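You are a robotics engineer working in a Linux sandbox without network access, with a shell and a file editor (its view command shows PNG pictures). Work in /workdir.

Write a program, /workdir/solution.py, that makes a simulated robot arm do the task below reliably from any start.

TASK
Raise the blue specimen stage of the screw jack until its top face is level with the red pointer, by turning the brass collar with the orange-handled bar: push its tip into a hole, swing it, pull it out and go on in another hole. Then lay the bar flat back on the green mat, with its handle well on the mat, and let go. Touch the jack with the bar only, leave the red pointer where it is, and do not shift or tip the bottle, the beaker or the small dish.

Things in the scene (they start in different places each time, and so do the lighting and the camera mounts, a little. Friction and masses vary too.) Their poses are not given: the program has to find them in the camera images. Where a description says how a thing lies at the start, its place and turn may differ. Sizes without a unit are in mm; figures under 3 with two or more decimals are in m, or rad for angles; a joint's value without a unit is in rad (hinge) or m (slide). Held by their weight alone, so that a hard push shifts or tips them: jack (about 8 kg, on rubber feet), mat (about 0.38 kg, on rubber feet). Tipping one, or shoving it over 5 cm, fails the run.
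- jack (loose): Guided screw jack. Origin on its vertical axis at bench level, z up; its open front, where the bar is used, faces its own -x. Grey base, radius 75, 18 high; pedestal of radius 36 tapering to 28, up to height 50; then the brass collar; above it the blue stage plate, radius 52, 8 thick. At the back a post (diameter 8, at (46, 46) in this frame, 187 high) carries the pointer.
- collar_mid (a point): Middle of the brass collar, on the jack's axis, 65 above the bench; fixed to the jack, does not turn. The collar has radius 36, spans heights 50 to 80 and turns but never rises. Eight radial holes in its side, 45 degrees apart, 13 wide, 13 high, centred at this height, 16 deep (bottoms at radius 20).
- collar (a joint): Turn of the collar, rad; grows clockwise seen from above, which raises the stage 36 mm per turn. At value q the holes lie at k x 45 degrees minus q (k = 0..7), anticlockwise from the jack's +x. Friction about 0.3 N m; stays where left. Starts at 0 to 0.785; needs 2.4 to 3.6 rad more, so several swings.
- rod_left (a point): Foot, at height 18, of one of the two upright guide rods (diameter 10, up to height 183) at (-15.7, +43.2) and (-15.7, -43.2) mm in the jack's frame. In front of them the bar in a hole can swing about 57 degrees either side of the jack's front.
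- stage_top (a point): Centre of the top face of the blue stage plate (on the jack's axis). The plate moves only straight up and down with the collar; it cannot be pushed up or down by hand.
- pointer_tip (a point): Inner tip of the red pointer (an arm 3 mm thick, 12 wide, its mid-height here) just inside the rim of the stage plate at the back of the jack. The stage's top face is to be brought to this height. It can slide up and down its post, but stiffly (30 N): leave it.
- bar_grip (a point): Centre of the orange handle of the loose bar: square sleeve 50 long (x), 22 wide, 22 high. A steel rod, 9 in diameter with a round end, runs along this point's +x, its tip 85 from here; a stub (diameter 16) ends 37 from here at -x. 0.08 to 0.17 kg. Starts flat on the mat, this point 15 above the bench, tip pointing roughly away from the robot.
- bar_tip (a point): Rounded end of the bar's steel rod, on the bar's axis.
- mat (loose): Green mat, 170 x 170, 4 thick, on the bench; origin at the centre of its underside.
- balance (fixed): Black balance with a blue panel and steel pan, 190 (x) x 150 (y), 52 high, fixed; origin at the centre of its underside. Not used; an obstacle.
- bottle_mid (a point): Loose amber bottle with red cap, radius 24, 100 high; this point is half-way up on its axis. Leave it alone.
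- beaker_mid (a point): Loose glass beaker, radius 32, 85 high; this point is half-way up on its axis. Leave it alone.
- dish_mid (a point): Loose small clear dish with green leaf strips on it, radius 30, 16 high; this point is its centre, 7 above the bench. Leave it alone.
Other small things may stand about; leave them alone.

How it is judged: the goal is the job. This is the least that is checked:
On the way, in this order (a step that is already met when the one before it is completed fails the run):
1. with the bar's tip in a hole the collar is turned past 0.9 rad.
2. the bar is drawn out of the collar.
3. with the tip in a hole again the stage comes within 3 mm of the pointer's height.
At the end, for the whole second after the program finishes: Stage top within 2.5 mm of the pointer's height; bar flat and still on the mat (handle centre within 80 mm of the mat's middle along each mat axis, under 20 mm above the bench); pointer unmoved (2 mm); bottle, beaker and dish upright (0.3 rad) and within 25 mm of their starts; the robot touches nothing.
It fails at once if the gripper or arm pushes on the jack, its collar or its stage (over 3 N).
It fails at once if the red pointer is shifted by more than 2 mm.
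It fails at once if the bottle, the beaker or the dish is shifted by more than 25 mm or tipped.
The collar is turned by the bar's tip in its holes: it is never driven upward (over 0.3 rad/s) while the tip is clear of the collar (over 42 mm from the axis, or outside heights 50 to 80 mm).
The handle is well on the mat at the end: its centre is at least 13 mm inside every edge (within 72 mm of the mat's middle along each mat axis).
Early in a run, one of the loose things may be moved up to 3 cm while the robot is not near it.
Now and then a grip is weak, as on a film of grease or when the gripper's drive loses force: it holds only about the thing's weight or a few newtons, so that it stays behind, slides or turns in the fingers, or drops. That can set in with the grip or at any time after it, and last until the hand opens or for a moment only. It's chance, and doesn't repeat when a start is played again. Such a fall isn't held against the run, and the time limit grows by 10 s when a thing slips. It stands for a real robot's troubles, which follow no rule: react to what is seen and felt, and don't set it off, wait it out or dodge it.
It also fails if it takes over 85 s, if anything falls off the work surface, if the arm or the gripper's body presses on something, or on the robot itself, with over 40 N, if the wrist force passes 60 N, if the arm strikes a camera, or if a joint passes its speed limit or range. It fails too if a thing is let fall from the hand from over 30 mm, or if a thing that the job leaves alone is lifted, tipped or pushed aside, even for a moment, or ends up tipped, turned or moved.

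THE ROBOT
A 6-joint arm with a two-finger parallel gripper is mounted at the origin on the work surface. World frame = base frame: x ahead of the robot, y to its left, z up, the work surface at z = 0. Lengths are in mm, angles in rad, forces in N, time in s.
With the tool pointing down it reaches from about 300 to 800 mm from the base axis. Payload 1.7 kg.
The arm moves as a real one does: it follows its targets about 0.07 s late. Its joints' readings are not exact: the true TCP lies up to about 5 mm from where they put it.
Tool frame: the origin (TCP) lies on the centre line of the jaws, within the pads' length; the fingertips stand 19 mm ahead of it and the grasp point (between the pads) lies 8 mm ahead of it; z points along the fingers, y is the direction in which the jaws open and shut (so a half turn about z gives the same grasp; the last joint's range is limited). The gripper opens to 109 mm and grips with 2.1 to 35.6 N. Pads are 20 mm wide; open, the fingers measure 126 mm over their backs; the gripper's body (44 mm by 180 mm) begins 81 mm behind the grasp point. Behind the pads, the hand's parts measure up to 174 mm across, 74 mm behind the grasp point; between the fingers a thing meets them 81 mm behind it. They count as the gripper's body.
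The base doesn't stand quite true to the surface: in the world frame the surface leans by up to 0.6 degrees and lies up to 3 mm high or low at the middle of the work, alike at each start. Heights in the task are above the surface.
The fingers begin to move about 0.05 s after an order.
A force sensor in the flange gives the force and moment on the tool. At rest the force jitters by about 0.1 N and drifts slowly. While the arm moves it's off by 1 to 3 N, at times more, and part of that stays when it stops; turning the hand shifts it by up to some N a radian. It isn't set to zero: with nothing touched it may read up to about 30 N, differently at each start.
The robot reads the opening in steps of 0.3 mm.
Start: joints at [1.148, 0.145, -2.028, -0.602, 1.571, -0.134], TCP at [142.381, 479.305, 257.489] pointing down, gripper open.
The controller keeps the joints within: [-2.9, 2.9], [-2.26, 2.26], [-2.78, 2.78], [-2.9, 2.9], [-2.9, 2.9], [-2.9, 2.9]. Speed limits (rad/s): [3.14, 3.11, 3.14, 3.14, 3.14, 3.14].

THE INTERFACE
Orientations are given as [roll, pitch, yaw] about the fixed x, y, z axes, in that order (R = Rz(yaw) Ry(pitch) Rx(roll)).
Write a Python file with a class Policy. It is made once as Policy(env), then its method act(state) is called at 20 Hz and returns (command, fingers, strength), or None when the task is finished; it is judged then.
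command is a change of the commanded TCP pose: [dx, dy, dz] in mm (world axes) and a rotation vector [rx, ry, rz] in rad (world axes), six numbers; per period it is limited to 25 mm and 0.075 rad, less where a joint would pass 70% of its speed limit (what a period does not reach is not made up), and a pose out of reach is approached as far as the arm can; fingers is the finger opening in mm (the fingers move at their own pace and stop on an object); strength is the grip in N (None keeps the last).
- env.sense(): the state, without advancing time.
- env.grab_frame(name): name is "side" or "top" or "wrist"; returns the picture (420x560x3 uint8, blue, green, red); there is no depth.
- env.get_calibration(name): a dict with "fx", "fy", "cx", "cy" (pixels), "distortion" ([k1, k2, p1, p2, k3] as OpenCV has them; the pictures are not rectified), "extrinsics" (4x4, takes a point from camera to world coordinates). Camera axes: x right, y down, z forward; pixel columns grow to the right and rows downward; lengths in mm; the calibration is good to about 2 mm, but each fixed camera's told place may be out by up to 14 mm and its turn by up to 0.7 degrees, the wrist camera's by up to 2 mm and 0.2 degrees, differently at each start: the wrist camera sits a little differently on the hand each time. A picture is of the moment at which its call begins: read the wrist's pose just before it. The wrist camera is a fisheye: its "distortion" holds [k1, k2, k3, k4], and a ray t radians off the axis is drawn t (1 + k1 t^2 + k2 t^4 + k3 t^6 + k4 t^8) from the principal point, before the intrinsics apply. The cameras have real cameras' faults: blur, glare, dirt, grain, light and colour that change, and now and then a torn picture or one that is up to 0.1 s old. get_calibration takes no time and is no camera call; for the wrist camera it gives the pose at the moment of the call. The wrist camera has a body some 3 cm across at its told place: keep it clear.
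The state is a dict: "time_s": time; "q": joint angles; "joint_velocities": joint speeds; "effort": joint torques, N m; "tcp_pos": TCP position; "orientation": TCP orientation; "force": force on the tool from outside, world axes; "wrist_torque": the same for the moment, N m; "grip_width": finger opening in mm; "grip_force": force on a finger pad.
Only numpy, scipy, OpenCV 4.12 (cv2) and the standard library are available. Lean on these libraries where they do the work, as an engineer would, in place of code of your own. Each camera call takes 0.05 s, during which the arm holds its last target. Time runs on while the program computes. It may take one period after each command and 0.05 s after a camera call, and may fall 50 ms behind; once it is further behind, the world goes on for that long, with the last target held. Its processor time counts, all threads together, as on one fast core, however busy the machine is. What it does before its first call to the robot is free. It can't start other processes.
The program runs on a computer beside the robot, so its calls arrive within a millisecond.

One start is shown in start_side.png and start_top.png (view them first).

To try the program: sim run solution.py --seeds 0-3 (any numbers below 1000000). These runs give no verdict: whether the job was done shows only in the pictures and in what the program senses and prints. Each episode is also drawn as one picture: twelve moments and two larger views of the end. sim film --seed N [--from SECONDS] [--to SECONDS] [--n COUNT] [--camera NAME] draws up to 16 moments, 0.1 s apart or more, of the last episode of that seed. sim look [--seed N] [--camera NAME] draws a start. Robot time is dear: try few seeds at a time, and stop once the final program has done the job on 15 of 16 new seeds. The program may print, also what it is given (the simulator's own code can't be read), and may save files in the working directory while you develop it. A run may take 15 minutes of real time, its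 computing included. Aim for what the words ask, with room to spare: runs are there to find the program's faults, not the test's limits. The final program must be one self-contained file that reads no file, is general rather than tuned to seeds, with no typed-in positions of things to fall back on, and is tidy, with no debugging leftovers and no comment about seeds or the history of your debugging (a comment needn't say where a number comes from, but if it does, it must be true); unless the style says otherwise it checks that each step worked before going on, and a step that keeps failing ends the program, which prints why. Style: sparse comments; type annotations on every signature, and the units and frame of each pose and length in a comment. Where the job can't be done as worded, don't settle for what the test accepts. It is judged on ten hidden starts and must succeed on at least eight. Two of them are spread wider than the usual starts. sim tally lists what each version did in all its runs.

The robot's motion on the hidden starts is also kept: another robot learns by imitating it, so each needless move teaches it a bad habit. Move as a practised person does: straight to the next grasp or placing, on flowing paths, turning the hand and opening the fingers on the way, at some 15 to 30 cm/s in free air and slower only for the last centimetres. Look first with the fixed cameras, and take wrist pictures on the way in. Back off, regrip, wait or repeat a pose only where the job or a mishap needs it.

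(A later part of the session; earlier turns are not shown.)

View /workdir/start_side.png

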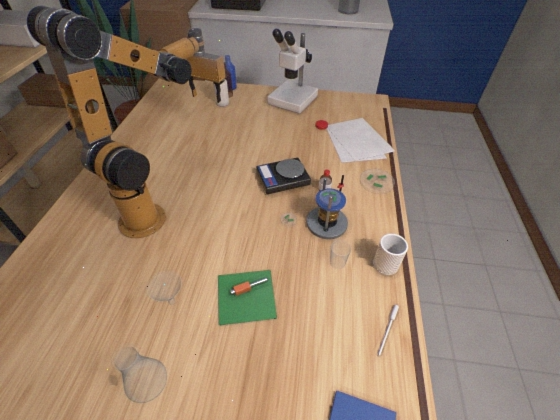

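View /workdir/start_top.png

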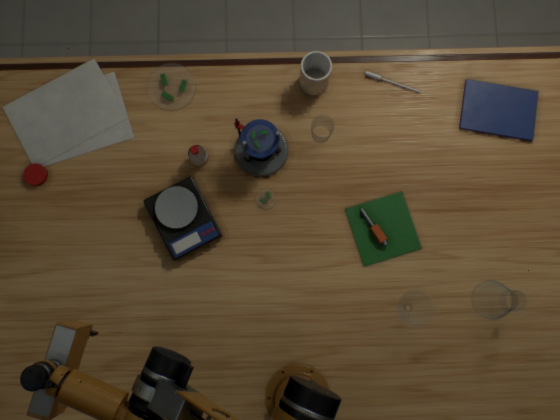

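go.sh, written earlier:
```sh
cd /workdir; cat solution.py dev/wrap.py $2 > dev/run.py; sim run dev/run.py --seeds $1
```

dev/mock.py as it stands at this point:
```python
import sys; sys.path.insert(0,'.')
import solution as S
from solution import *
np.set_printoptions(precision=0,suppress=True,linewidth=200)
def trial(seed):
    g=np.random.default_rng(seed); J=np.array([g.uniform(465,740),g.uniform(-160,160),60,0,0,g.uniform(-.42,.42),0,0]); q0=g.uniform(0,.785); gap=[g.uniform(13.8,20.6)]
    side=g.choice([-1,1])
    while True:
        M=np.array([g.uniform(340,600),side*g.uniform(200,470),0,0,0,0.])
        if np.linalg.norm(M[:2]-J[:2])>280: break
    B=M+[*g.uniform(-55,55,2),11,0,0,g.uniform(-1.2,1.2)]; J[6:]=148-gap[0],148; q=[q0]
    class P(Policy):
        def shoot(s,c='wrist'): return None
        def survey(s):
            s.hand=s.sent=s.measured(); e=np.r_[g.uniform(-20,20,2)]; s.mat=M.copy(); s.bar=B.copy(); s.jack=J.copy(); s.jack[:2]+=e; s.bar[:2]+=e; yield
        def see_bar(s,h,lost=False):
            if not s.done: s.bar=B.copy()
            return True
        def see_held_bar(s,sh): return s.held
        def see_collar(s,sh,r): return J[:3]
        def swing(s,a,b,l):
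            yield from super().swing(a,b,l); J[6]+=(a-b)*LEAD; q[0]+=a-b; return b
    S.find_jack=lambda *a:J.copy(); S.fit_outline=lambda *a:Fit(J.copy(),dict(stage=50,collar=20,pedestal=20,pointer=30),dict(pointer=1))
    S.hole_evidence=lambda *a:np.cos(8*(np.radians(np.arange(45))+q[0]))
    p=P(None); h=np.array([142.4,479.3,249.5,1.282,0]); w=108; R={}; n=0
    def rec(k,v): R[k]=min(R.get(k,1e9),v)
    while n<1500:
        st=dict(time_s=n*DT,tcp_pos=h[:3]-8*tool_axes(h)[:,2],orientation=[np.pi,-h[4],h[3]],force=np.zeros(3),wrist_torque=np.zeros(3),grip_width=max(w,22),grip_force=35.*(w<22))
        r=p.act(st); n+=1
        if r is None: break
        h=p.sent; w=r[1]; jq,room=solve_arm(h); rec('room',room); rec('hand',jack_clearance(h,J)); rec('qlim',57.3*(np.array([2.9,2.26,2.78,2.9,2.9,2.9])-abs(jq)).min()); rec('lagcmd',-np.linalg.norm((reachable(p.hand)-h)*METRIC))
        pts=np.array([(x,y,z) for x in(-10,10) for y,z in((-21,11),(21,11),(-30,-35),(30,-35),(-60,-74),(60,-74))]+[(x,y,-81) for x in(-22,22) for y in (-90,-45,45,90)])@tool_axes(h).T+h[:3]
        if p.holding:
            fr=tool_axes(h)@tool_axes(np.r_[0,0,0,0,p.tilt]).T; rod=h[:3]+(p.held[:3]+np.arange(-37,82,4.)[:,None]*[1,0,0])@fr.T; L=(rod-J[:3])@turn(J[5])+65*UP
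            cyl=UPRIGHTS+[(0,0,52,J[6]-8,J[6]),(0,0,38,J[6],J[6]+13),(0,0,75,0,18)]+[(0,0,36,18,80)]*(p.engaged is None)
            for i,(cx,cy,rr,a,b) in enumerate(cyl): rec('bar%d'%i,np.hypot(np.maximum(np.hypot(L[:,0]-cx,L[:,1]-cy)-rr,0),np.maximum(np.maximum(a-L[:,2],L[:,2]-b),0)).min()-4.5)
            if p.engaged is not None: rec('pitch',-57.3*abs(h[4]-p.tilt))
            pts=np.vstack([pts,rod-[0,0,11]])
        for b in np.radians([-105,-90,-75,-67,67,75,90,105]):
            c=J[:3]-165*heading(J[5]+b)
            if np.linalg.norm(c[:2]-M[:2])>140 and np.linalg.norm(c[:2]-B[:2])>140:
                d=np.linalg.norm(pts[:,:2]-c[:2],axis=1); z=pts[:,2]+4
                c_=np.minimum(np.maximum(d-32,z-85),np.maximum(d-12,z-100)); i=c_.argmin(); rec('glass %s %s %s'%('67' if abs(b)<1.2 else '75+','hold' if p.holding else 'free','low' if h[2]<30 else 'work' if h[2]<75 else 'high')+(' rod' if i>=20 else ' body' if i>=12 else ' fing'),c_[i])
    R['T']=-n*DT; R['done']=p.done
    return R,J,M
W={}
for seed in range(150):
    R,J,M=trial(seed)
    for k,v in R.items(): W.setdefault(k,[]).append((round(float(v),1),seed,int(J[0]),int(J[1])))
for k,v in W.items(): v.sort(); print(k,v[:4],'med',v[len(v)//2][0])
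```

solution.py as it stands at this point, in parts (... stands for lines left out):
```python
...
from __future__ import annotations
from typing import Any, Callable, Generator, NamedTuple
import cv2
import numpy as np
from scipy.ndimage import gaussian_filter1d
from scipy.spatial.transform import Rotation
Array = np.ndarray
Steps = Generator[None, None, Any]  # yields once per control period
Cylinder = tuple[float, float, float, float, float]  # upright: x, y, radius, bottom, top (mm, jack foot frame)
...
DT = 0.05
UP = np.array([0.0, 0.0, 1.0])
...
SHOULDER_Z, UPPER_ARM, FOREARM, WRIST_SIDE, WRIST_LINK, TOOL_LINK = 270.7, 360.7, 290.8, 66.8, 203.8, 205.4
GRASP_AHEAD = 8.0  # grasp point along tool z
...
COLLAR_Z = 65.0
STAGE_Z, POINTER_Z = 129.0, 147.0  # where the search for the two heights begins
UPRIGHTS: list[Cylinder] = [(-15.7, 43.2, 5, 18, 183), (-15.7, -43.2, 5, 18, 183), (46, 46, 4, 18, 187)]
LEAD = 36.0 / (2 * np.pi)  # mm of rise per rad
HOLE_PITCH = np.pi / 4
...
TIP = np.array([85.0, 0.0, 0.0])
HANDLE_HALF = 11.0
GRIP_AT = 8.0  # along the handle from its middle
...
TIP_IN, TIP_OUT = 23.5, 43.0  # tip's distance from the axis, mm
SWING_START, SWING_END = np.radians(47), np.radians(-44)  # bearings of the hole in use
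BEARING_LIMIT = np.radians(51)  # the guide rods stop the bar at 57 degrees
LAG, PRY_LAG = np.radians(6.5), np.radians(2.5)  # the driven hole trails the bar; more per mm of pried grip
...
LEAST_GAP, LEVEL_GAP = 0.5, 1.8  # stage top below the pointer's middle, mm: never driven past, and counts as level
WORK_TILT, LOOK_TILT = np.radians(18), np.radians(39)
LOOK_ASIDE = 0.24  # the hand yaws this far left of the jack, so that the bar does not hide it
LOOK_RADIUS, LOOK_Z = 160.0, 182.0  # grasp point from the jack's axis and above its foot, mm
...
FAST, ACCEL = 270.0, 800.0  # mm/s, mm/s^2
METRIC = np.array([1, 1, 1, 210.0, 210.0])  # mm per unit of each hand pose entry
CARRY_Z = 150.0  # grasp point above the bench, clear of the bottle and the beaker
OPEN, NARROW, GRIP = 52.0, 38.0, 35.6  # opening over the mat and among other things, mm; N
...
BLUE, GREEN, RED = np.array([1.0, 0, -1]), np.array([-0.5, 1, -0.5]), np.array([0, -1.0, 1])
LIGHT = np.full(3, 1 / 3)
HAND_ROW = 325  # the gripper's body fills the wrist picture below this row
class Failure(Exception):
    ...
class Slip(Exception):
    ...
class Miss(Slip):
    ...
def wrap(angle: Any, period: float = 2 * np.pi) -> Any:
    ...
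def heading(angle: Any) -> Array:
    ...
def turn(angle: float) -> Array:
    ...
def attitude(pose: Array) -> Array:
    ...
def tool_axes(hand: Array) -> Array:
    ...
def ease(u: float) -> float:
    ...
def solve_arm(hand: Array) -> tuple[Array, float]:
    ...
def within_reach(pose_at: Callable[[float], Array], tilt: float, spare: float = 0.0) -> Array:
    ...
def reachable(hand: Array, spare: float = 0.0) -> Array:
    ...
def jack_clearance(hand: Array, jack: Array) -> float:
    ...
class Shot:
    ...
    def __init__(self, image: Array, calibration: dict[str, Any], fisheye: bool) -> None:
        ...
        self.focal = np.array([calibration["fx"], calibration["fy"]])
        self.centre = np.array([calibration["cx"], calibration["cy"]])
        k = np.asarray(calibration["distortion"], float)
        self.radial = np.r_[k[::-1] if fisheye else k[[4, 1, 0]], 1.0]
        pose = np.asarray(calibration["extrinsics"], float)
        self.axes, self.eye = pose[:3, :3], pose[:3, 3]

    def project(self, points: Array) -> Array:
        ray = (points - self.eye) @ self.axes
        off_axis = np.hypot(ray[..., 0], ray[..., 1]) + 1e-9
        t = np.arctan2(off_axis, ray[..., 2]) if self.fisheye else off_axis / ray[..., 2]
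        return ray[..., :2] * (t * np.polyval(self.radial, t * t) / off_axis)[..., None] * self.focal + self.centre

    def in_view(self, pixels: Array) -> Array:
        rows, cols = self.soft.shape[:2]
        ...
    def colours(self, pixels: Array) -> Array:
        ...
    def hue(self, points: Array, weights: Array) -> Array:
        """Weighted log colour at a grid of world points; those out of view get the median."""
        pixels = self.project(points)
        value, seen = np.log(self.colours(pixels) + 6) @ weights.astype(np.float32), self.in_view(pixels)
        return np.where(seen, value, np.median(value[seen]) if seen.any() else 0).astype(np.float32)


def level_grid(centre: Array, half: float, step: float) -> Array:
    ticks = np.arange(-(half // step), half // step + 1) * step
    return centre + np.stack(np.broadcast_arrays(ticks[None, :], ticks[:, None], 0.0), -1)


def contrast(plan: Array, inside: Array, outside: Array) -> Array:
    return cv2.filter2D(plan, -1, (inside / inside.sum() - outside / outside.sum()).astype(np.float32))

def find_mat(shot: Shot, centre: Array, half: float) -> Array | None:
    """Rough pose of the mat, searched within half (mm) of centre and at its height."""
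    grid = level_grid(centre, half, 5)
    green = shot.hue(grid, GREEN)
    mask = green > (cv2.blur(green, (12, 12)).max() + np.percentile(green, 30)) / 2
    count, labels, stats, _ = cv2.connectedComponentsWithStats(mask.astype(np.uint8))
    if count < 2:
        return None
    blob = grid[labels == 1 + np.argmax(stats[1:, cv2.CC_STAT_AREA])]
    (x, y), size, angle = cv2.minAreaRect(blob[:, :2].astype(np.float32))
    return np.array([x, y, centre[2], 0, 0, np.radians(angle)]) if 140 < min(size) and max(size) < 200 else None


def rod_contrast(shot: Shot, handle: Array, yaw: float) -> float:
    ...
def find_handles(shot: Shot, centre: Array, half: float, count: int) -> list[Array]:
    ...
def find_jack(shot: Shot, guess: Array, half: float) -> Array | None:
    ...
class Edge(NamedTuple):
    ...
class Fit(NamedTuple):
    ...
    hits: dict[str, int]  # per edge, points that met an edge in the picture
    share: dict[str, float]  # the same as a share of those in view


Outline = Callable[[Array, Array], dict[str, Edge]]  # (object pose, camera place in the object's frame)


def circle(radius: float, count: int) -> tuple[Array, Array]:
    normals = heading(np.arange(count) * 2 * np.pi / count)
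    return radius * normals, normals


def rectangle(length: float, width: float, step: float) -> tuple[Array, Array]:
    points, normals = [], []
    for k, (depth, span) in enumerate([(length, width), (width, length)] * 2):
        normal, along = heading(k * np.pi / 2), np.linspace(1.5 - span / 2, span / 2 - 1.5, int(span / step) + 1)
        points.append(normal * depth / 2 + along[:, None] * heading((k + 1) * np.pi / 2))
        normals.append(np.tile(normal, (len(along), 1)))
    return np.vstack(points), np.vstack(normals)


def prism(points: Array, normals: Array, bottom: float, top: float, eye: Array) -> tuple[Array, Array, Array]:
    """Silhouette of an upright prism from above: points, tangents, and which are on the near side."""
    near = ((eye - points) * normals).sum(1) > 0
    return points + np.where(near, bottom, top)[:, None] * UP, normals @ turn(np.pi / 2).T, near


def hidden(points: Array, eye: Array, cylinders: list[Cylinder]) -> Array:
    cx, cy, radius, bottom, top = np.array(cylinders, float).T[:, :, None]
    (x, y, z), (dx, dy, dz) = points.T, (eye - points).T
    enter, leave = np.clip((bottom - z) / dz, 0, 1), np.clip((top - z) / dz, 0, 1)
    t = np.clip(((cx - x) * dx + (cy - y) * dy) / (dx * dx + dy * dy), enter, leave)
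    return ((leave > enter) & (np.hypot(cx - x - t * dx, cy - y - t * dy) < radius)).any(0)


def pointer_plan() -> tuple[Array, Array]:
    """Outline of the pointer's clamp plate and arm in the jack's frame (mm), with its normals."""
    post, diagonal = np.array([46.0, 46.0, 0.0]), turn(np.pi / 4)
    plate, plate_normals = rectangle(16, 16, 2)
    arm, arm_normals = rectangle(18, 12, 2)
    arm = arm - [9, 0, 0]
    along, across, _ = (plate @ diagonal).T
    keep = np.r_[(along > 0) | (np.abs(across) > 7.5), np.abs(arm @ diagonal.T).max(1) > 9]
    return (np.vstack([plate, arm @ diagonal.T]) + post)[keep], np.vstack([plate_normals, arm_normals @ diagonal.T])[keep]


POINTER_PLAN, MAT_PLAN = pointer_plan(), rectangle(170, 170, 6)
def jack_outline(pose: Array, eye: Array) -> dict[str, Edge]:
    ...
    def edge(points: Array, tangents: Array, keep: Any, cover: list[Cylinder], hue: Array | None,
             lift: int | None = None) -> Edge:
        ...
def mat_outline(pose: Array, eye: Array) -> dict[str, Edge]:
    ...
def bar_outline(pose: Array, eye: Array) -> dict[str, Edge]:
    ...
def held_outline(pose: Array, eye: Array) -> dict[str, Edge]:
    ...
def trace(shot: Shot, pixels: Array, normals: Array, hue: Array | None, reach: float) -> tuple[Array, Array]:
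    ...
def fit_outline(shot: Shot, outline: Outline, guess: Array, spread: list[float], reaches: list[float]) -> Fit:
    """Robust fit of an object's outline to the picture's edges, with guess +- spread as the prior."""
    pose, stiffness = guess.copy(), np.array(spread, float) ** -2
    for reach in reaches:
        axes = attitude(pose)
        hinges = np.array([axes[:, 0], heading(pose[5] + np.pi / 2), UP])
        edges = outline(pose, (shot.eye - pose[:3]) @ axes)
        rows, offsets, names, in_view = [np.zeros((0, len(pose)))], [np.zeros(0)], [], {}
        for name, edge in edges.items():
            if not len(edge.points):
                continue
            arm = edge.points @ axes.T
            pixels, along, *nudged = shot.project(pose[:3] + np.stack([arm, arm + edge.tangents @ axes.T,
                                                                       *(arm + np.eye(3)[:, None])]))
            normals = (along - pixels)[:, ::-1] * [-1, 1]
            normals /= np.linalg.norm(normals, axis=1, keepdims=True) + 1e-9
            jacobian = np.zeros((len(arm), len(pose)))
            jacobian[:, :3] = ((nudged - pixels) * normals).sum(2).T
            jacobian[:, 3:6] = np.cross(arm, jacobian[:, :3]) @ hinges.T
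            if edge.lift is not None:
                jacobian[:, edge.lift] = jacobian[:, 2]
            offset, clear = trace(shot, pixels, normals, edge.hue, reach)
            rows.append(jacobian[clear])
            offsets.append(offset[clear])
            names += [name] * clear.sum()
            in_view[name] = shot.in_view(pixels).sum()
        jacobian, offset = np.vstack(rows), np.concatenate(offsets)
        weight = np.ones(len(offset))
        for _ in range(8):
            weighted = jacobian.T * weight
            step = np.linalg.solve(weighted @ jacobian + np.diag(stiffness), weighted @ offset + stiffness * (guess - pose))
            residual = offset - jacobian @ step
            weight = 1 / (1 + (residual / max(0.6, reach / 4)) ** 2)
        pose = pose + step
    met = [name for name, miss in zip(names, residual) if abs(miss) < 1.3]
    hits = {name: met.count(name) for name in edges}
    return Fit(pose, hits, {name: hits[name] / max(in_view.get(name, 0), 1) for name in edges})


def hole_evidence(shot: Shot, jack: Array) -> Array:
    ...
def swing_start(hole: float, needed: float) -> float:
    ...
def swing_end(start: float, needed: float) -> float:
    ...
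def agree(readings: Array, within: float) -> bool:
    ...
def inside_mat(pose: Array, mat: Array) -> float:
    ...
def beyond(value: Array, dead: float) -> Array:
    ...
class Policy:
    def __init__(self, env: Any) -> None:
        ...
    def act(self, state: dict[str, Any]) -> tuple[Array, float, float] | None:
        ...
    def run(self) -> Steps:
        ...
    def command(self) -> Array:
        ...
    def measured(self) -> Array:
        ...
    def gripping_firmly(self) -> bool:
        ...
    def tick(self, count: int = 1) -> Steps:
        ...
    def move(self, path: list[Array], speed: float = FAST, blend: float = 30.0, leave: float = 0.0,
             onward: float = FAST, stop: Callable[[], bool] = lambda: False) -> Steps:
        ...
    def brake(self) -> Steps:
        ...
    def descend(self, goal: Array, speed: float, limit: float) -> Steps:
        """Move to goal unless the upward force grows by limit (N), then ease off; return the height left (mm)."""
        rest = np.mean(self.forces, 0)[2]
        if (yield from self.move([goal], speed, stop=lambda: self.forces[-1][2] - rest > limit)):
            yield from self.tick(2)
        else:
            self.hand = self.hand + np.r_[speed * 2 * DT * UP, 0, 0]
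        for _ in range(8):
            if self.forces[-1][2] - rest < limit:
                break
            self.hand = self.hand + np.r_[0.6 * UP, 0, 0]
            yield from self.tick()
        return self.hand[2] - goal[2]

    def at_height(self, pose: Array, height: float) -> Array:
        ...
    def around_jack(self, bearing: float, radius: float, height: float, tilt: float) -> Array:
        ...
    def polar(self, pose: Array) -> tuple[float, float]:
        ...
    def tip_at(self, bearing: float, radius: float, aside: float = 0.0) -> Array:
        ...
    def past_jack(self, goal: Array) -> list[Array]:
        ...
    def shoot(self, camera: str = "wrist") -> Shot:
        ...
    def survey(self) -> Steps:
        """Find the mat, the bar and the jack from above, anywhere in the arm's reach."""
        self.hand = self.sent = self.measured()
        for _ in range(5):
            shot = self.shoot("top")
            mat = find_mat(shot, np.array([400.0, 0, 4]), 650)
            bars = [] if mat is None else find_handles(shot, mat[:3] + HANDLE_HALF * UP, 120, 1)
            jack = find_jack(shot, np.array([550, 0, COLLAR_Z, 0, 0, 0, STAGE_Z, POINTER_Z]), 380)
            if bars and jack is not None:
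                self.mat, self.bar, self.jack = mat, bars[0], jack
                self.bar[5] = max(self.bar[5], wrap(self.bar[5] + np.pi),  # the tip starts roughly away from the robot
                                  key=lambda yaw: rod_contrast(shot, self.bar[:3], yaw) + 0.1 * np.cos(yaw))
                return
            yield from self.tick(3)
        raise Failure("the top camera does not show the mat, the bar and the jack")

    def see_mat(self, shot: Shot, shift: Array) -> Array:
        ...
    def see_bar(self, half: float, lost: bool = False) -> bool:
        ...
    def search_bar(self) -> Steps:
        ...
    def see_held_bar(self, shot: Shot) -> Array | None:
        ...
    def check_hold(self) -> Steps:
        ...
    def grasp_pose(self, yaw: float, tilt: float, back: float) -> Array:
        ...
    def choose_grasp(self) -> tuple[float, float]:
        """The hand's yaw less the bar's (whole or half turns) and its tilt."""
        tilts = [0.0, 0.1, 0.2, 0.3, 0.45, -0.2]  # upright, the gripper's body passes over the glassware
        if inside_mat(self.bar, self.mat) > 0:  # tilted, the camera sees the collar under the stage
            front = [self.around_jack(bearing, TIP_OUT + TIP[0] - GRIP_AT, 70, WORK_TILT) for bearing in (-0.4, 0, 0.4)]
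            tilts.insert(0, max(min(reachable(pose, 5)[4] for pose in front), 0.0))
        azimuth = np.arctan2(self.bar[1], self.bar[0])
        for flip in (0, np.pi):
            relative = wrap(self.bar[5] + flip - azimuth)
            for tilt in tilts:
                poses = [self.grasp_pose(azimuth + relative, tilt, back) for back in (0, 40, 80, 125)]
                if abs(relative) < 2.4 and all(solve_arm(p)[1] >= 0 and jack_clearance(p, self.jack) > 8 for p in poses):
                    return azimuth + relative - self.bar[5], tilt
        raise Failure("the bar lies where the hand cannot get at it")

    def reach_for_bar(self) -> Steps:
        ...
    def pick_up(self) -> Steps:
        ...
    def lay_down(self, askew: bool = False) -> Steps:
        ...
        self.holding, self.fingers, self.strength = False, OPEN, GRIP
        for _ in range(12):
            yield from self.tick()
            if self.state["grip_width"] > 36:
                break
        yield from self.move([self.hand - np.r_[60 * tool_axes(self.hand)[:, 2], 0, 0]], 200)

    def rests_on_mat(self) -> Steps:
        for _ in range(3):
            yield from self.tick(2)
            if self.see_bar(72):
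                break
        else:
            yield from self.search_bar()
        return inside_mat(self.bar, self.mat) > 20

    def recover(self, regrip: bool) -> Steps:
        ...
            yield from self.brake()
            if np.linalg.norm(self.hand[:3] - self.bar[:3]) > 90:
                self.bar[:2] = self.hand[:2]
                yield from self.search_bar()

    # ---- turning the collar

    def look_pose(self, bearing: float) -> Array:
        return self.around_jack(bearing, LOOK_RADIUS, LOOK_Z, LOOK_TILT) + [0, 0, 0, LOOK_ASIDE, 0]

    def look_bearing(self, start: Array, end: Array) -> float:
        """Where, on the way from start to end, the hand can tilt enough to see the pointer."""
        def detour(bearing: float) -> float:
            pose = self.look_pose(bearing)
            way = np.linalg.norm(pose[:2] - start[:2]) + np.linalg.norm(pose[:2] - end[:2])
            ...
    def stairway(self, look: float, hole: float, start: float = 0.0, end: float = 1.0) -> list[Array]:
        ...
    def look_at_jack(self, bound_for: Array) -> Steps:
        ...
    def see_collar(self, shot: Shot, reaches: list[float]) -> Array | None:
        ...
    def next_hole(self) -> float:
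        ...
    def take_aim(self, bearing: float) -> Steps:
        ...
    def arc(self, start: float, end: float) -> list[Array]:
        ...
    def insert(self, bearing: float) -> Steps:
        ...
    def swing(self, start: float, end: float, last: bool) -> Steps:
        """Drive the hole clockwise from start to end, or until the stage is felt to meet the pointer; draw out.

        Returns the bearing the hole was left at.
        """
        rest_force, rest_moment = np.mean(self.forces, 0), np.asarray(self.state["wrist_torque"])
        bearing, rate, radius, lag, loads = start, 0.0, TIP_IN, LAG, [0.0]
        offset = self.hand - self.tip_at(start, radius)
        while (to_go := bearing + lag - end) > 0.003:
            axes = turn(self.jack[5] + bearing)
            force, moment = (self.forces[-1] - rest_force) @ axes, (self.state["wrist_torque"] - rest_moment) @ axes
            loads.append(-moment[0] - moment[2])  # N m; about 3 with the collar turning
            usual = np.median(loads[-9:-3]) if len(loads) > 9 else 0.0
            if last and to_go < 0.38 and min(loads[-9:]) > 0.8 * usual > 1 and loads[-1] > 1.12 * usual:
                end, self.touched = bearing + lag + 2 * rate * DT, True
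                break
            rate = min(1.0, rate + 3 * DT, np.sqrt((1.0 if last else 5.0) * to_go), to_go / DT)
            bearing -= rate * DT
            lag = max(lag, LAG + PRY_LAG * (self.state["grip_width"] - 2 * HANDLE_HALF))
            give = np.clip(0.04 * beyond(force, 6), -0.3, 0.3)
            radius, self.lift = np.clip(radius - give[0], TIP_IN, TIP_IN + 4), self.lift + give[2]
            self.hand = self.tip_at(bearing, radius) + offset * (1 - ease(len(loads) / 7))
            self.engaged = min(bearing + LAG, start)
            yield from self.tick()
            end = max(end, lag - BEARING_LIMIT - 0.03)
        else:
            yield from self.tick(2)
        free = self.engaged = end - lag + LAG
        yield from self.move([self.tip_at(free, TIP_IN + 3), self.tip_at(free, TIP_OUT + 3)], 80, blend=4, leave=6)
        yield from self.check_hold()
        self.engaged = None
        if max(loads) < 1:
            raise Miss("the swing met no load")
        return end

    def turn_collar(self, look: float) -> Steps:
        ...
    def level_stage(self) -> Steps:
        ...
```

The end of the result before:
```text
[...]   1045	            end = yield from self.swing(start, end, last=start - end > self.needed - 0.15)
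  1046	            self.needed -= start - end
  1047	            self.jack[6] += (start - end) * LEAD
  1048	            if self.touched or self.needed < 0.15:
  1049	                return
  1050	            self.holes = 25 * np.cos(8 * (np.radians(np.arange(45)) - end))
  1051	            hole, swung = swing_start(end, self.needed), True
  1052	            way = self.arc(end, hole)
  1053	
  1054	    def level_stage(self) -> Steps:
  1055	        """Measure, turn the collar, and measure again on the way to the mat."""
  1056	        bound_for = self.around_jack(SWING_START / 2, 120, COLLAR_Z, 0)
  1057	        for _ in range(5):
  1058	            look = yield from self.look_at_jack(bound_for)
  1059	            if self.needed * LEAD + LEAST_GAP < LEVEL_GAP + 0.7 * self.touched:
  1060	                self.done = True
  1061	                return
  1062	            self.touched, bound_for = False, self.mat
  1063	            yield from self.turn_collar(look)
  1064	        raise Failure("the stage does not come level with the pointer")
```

```bash
cd /workdir && awk 'length>120{print FILENAME": "FNR": "length}' solution.py; python3 -m pyflakes solution.py 2>&1 | head; grep -n "def swing" dev/mock.py; sed -i 's/def swing(s,a,b,l)/def swing(s,a,b,last)/' dev/mock.py; grep -n -A6 "def swing" dev/mock.py; ls; sim tally | tail -30
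```

```bash
cd /workdir && cat dev/go.sh dev/wrap.py; for f in dev/h_*.py; do echo "## $f"; cat $f; done
```

```text
solution.py: 309: 122
solution.py: 426: 124
solution.py: 764: 121
21:        def swing(s,a,b,l):
21:        def swing(s,a,b,last):
22-            yield from super().swing(a,b,l); J[6]+=(a-b)*LEAD; q[0]+=a-b; return b
23-    S.find_jack=lambda *a:J.copy(); S.fit_outline=lambda *a:Fit(J.copy(),dict(stage=50,collar=20,pedestal=20,pointer=30),dict(pointer=1))
24-    S.hole_evidence=lambda *a:np.cos(8*(np.radians(np.arange(45))+q[0]))
25-    p=P(None); h=np.array([142.4,479.3,249.5,1.282,0]); w=108; R={}; n=0
26-    def rec(k,v): R[k]=min(R.get(k,1e9),v)
27-    while n<1500:
data
dev
looks
m.png
pics
solution.py
start_side.png
start_top.png
z.png
versions 1-5: 9 runs
version 6, dev/run.py: 3 runs, on seeds 12,37,39; peak wrist force 14 N, highest fall 0 mm, largest shift of a thing to be left alone 0 mm
version 7, dev/run.py: 1 runs, on seeds 22; peak wrist force 16 N, highest fall 0 mm, largest shift of a thing to be left alone 0 mm
version 8, dev/run.py: 2 runs, on seeds 100-101; peak wrist force 0 N, highest fall 0 mm, largest shift of a thing to be left alone 0 mm
version 9, dev/run.py: 1 runs, on seeds 37; peak wrist force 0 N, highest fall 0 mm, largest shift of a thing to be left alone 0 mm
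version 10, dev/run.py: 2 runs, on seeds 100-101; peak wrist force 14 N, highest fall 0 mm, largest shift of a thing to be left alone 0 mm
version 11, dev/run.py: 1 runs, on seeds 37; peak wrist force 12 N, highest fall 0 mm, largest shift of a thing to be left alone 0 mm
version 12, dev/run.py: 1 runs, on seeds 102; peak wrist force 15 N, highest fall 20 mm, largest shift of a thing to be left alone 0 mm
version 13, dev/run.py: 1 runs, on seeds 103; peak wrist force 17 N, highest fall 0 mm, largest shift of a thing to be left alone 0 mm
version 14, dev/run.py: 1 runs, on seeds 104; peak wrist force 11 N, highest fall 1 mm, largest shift of a thing to be left alone 0 mm
version 15, dev/run.py: 1 runs, on seeds 105; peak wrist force 17 N, highest fall 26 mm, largest shift of a thing to be left alone 2 mm
version 16, dev/run.py: 1 runs, on seeds 106; peak wrist force 14 N, highest fall 0 mm, largest shift of a thing to be left alone 0 mm
version 17, dev/run.py: 6 runs, on seeds 200-205; peak wrist force 15 N, highest fall 0 mm, largest shift of a thing to be left alone 0 mm
The program as it stands hasn't run.
```

```text
cd /workdir; cat solution.py dev/wrap.py $2 > dev/run.py; python3 -m py_compile dev/run.py && sim run dev/run.py --seeds $1

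import pickle as _pk, time as _tm, sys as _sys
np.set_printoptions(precision=1,suppress=True,linewidth=200)
_Base=Policy; _fit=fit_outline; _FITS=[]
_D=np.array([1,1,1,57.3,57.3,57.3,1,1])
def fit_outline(shot,outline,guess,spread,reaches):
    f=_fit(shot,outline,guess,spread,reaches); _FITS.append((getattr(shot,'k',-1),outline.__name__,guess.copy(),f.pose.copy(),f.hits,f.share)); return f
class Policy(_Base):
    def __init__(s,env):
        super().__init__(env); s.log=[]; s.im=[]; s.tag=''
        for n in ['pick_up','lay_down','look_at_jack','take_aim','insert','swing','recover','search_bar','rests_on_mat']: s.deco(n)
    def deco(s,n):
        f=getattr(s,n)
        def g(*a,**k):
            old=s.tag; s.tag=n; s.t0=t0=s.state['time_s']
            try: r=yield from f(*a,**k)
            finally: s.tag=old
            x=''
            if n=='look_at_jack': x='at %.0f jack %s gap %.2f hole %.0f'%(r*57.3,s.jack*_D,s.needed*LEAD+LEAST_GAP,s.holes.argmax())
            if n=='take_aim': x='%.1f->%.1f jack %s held %s'%(a[0]*57.3,r*57.3,s.jack[:3],s.held*_D[:6])
            if n=='insert': x='%.1f -> %s lift %.1f'%(a[0]*57.3,None if r is None else round(r*57.3,1),s.lift)
            if n=='swing': x='%.1f -> %.1f lift %.1f %s'%(a[0]*57.3,a[1]*57.3,s.lift,(r and round(r*57.3,1),s.touched,round(s.state['grip_width'],1)))
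            if n in('pick_up','search_bar','rests_on_mat'): x='bar %s mat %s held %s tilt %.0f %s'%(s.bar*_D[:6],s.mat[:3],s.held[:3],s.tilt*57.3,r)
            print('%5.1f-%5.1f %s %s'%(t0,s.state['time_s'],n,x.replace('np.float64',''))); return r
        setattr(s,n,g)
    def shoot(s,camera='wrist'):
        s.state=s.env.sense(); c=s.env.get_calibration(camera); im=s.env.grab_frame(camera)
        s.im.append((camera,s.tag,s.state,c,im)); sh=Shot(im,c,camera=='wrist'); sh.k=len(s.im)-1; return sh
    def act(s,st):
        try: r=super().act(st) if st['time_s']<70 else None
        except Exception:
            import traceback; print(traceback.format_exc()); r=None
        s.log.append(dict(st,cmd=s.sent.copy(),tag=s.tag,jack=s.jack.copy(),held=s.held.copy(),tilt=s.tilt))
        if r is None or len(s.log)%400==0:
            if not hasattr(s,'fn'): s.fn='data/r_%d_%d.pkl'%(_tm.time(),s.jack[0])
            _pk.dump((s.log,s.im,_FITS),open(s.fn,'wb'))
            if r is None: print(s.fn)
        return r if r is None or st['time_s']>60 else s.hook(r)
    def hook(s,r): return r
## dev/h_air.py
_P=Policy
class Policy(_P):
    ev=None
    def hook(s,r):
        t=s.state['time_s']
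        if s.ev is None and s.holding and (s.tag=='take_aim'): s.ev=t; print('inject',t)
        if s.ev is not None and t<s.ev+0.5 and s.holding: return r[0],28,r[2]
        return r
## dev/h_hole.py
_P=Policy
class Policy(_P):
    ev=None
    def hook(s,r):
        t=s.state['time_s']
        if s.ev is None and s.holding and (s.tag=='swing' and t>s.t0+1.2): s.ev=t; print('inject',t)
        if s.ev is not None and t<s.ev+0.5 and s.holding: return r[0],28,r[2]
        return r
## dev/h_miss.py
_P=Policy
class Policy(_P):
    def __init__(s,env):
        super().__init__(env); f=s.take_aim; s.n=0
        def g(b):
            h=yield from f(b); s.n+=1
            if s.n==1: h+=-.35 if h>.3 else .35
            if s.n==2: s.lift+=5
            yield from s.move([s.tip_at(h,TIP_OUT)]); yield from s.tick(3)
            return h
        s.take_aim=g
## dev/h_over.py
_P=Policy
class Policy(_P):
    def level_stage(s):
        look=yield from s.look_at_jack(s.around_jack(SWING_START / 2, 120, COLLAR_Z, 0))
        s.needed-=3/LEAD
        for i in range(4):
            yield from s.turn_collar(look)
            look=yield from s.look_at_jack(s.around_jack(-1.3,200,65,0))
            yield from s.move([s.around_jack(-1.7,150,165,1.0)+[0,0,0,.45,0]]); yield from s.tick(4); s.tag='close'; s.shoot(); s.tag=''
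            yield from s.move([s.look_pose(look)])
            s.needed=[2.0,2.0,2.5,0][i]/LEAD
        s.done=True
## dev/h_pry.py
_P=Policy
class Policy(_P):
    def hook(s,r): return r[0],r[1],min(r[2],24)
## dev/h_weak.py
_P=Policy
class Policy(_P):
    ev=None
    def hook(s,r):
        t=s.state['time_s']
        if s.ev is None and s.holding and (s.tag=='swing' and t>s.t0+1.2): s.ev=t; print('inject',t)
        if s.ev is not None and t<s.ev+4.5 and s.holding: return r[0],r[1],2.1
        return r
```

```bash
cd /workdir && python3 - <<'E'
s=open('solution.py').read()
def rep(a,b):
    global s
    assert s.count(a)==1,a
    s=s.replace(a,b)
rep("""    return (np.vstack([plate, arm @ diagonal.T]) + post)[keep], np.vstack([plate_normals, arm_normals @ diagonal.T])[keep]
""","""    points, normals = np.vstack([plate, arm @ diagonal.T]), np.vstack([plate_normals, arm_normals @ diagonal.T])
    return points[keep] + post, normals[keep]
""")
rep("""            step = np.linalg.solve(weighted @ jacobian + np.diag(stiffness), weighted @ offset + stiffness * (guess - pose))
""","""            step = np.linalg.solve(weighted @ jacobian + np.diag(stiffness),
                                   weighted @ offset + stiffness * (guess - pose))
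""")
rep("""                if abs(relative) < 2.4 and all(solve_arm(p)[1] >= 0 and jack_clearance(p, self.jack) > 8 for p in poses):
""","""                clear = all(solve_arm(pose)[1] >= 0 and jack_clearance(pose, self.jack) > 8 for pose in poses)
                if clear and abs(relative) < 2.4:
""")
rep("""            mat = find_mat(shot, np.array([400.0, 0, 4]), 650)
""","""            mat = find_mat(shot, np.array([400.0, 0, 4]), 650)  # search windows: middle and half width, mm
""")
rep('''        """Find the mat, the bar and the jack from above, anywhere in the arm's reach."""''','''        """Find the mat, the bar and the jack from above."""''')
rep('''    """Rough pose of the mat, searched within half (mm) of centre and at its height."""''','''    """Rough object pose of the mat, searched within half (mm) of centre (world, mm) and at its height."""''')
rep('''        """Drive the hole clockwise from start to end, or until the stage is felt to meet the pointer; draw out.

        Returns the bearing the hole was left at.
        """''','''        """Drive the hole clockwise between two bearings, draw out and return the bearing it was left at.

        The last swing ends early when the stage is felt to meet the pointer.
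        """''')
rep('''        """Move to goal unless the upward force grows by limit (N), then ease off; return the height left (mm)."""''','''        """Move to a hand pose, easing off if the upward force grows by limit (N); return the height left (mm)."""''')
rep('''    def project(self, points: Array) -> Array:
''','''    def project(self, points: Array) -> Array:
        """Pixels (column, row) of world points (mm)."""
''')
rep('''def circle(radius: float, count: int) -> tuple[Array, Array]:
''','''def circle(radius: float, count: int) -> tuple[Array, Array]:
    """Points (mm) and normals of a level circle about the origin."""
''')
rep('''def rectangle(length: float, width: float, step: float) -> tuple[Array, Array]:
''','''def rectangle(length: float, width: float, step: float) -> tuple[Array, Array]:
    """Points (mm) and normals of a level rectangle about the origin."""
''')
rep('''def hidden(points: Array, eye: Array, cylinders: list[Cylinder]) -> Array:
''','''def hidden(points: Array, eye: Array, cylinders: list[Cylinder]) -> Array:
    """Which points the cylinders hide from eye; all in mm in the jack's foot frame."""
''')
rep('''def level_grid(centre: Array, half: float, step: float) -> Array:
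''','''def level_grid(centre: Array, half: float, step: float) -> Array:
    """Level square grid of points about centre; all in mm."""
''')
rep('''    def look_pose(self, bearing: float) -> Array:
''','''    def look_pose(self, bearing: float) -> Array:
        """Hand pose from which the wrist camera sees the stage, the pointer and the collar."""
''')
rep('''    def rests_on_mat(self) -> Steps:
''','''    def rests_on_mat(self) -> Steps:
        """Return whether the released bar's handle is seen well inside the mat."""
''')
open('solution.py','w').write(s)
E
awk 'length>120{print FILENAME": "FNR": "length}' solution.py; python3 -m py_compile solution.py
sed -i 's/super().swing(a,b,l)/super().swing(a,b,last)/' dev/mock.py; timeout 900 python3 dev/mock.py 2>&1 | tail -25
```

```bash
cd /workdir && ls -t pics | head; sim film --seed 205 --n 16
```

```text
glass 75+ hold low body [(24.2, 93, 736, 13), (26.6, 88, 521, 65), (30.3, 58, 549, 121), (30.3, 65, 478, 5)] med 211.1
glass 67 hold low body [(19.9, 113, 484, -111), (31.9, 114, 665, -114), (36.8, 58, 549, 121), (46.0, 103, 550, -88)] med 208.7
glass 75+ hold work body [(24.2, 93, 736, 13), (26.8, 88, 521, 65), (30.3, 58, 549, 121), (35.4, 65, 478, 5)] med 41.3
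glass 67 hold work body [(31.9, 114, 665, -114), (33.9, 113, 484, -111), (36.8, 58, 549, 121), (41.3, 0, 640, -73)] med 41.3
glass 75+ hold high body [(48.9, 5, 686, 98), (49.1, 67, 578, -119), (49.1, 98, 724, 112), (49.2, 64, 724, 7)] med 64.6
glass 67 hold high body [(48.9, 96, 665, 74), (49.1, 105, 640, 157), (49.5, 110, 720, 3), (49.8, 63, 619, 157)] med 109.6
glass 75+ hold high rod [(21.0, 65, 478, 5), (26.8, 126, 466, 141), (27.3, 12, 533, 142), (27.4, 127, 482, -92)] med 54.6
glass 67 hold high rod [(16.9, 65, 478, 5), (18.3, 126, 466, 141), (21.1, 11, 500, 0), (21.2, 12, 533, 142)] med 49.2
glass 67 hold high fing [(4.2, 126, 466, 141), (5.8, 116, 512, 120), (6.0, 35, 557, -13), (6.5, 1, 605, 144)] med 11.5
glass 75+ hold high fing [(18.6, 126, 466, 141), (23.5, 11, 500, 0), (24.1, 60, 554, -151), (24.3, 89, 623, 86)] med 29.2
glass 75+ hold work rod [(38.7, 48, 571, 30), (41.8, 39, 602, 12), (47.1, 101, 724, -44), (51.7, 142, 471, -125)] med 146.3
glass 67 hold work rod [(16.6, 3, 488, -84), (16.6, 34, 466, 119), (16.6, 44, 498, -77), (16.6, 53, 468, 70)] med 146.4
glass 67 hold work fing [(9.7, 126, 466, 141), (10.4, 97, 650, -21), (10.8, 70, 569, 71), (10.9, 35, 557, -13)] med 11.5
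glass 75+ hold work fing [(16.2, 1, 605, 144), (16.2, 35, 557, -13), (16.2, 70, 569, 71), (16.2, 116, 512, 120)] med 16.3
pitch [(-2.8, 132, 504, 97), (-0.4, 34, 466, 119), (-0.0, 0, 640, -73), (-0.0, 1, 605, 144)] med -0.0
glass 75+ hold low rod [(38.7, 48, 571, 30), (41.8, 39, 602, 12), (47.1, 101, 724, -44), (51.7, 142, 471, -125)] med 165.4
glass 67 hold low rod [(39.1, 101, 724, -44), (51.3, 38, 598, -80), (52.0, 39, 602, 12), (59.2, 4, 724, 3)] med 183.0
glass 75+ free low fing [(88.2, 39, 602, 12), (92.6, 68, 598, 111), (96.4, 80, 667, -154), (98.1, 48, 571, 30)] med 202.8
glass 67 free low fing [(87.8, 39, 602, 12), (88.2, 101, 724, -44), (97.9, 4, 724, 3), (98.0, 38, 598, -80)] med 212.7
glass 75+ free work fing [(92.3, 39, 602, 12), (97.0, 68, 598, 111), (102.1, 80, 667, -154), (102.5, 48, 571, 30)] med 204.1
glass 67 free work fing [(55.2, 88, 521, 65), (91.7, 39, 602, 12), (92.4, 101, 724, -44), (101.9, 4, 724, 3)] med 215.4
glass 75+ free high fing [(46.7, 65, 478, 5), (48.3, 112, 497, 110), (53.4, 12, 533, 142), (53.7, 26, 600, -84)] med 142.0
glass 67 free high fing [(51.8, 26, 600, -84), (51.9, 112, 497, 110), (53.4, 113, 484, -111), (55.2, 144, 683, -140)] med 131.0
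T [(-75.0, 0, 640, -73), (-75.0, 1, 605, 144), (-75.0, 2, 536, -64), (-75.0, 3, 488, -84)] med -75.0
done [(0.0, 0, 640, -73), (0.0, 1, 605, 144), (0.0, 2, 536, -64), (0.0, 3, 488, -84)] med 0.0
```

```text
film_30_205.png
film_30_204.png
film_30_203.png
film_30_202.png
film_30_201.png
film_30_200.png
film_24_106.png
film_23_105.png
part_0_102.png
film_22_104.png
picture: /workdir/pics/part_1_205.png
```

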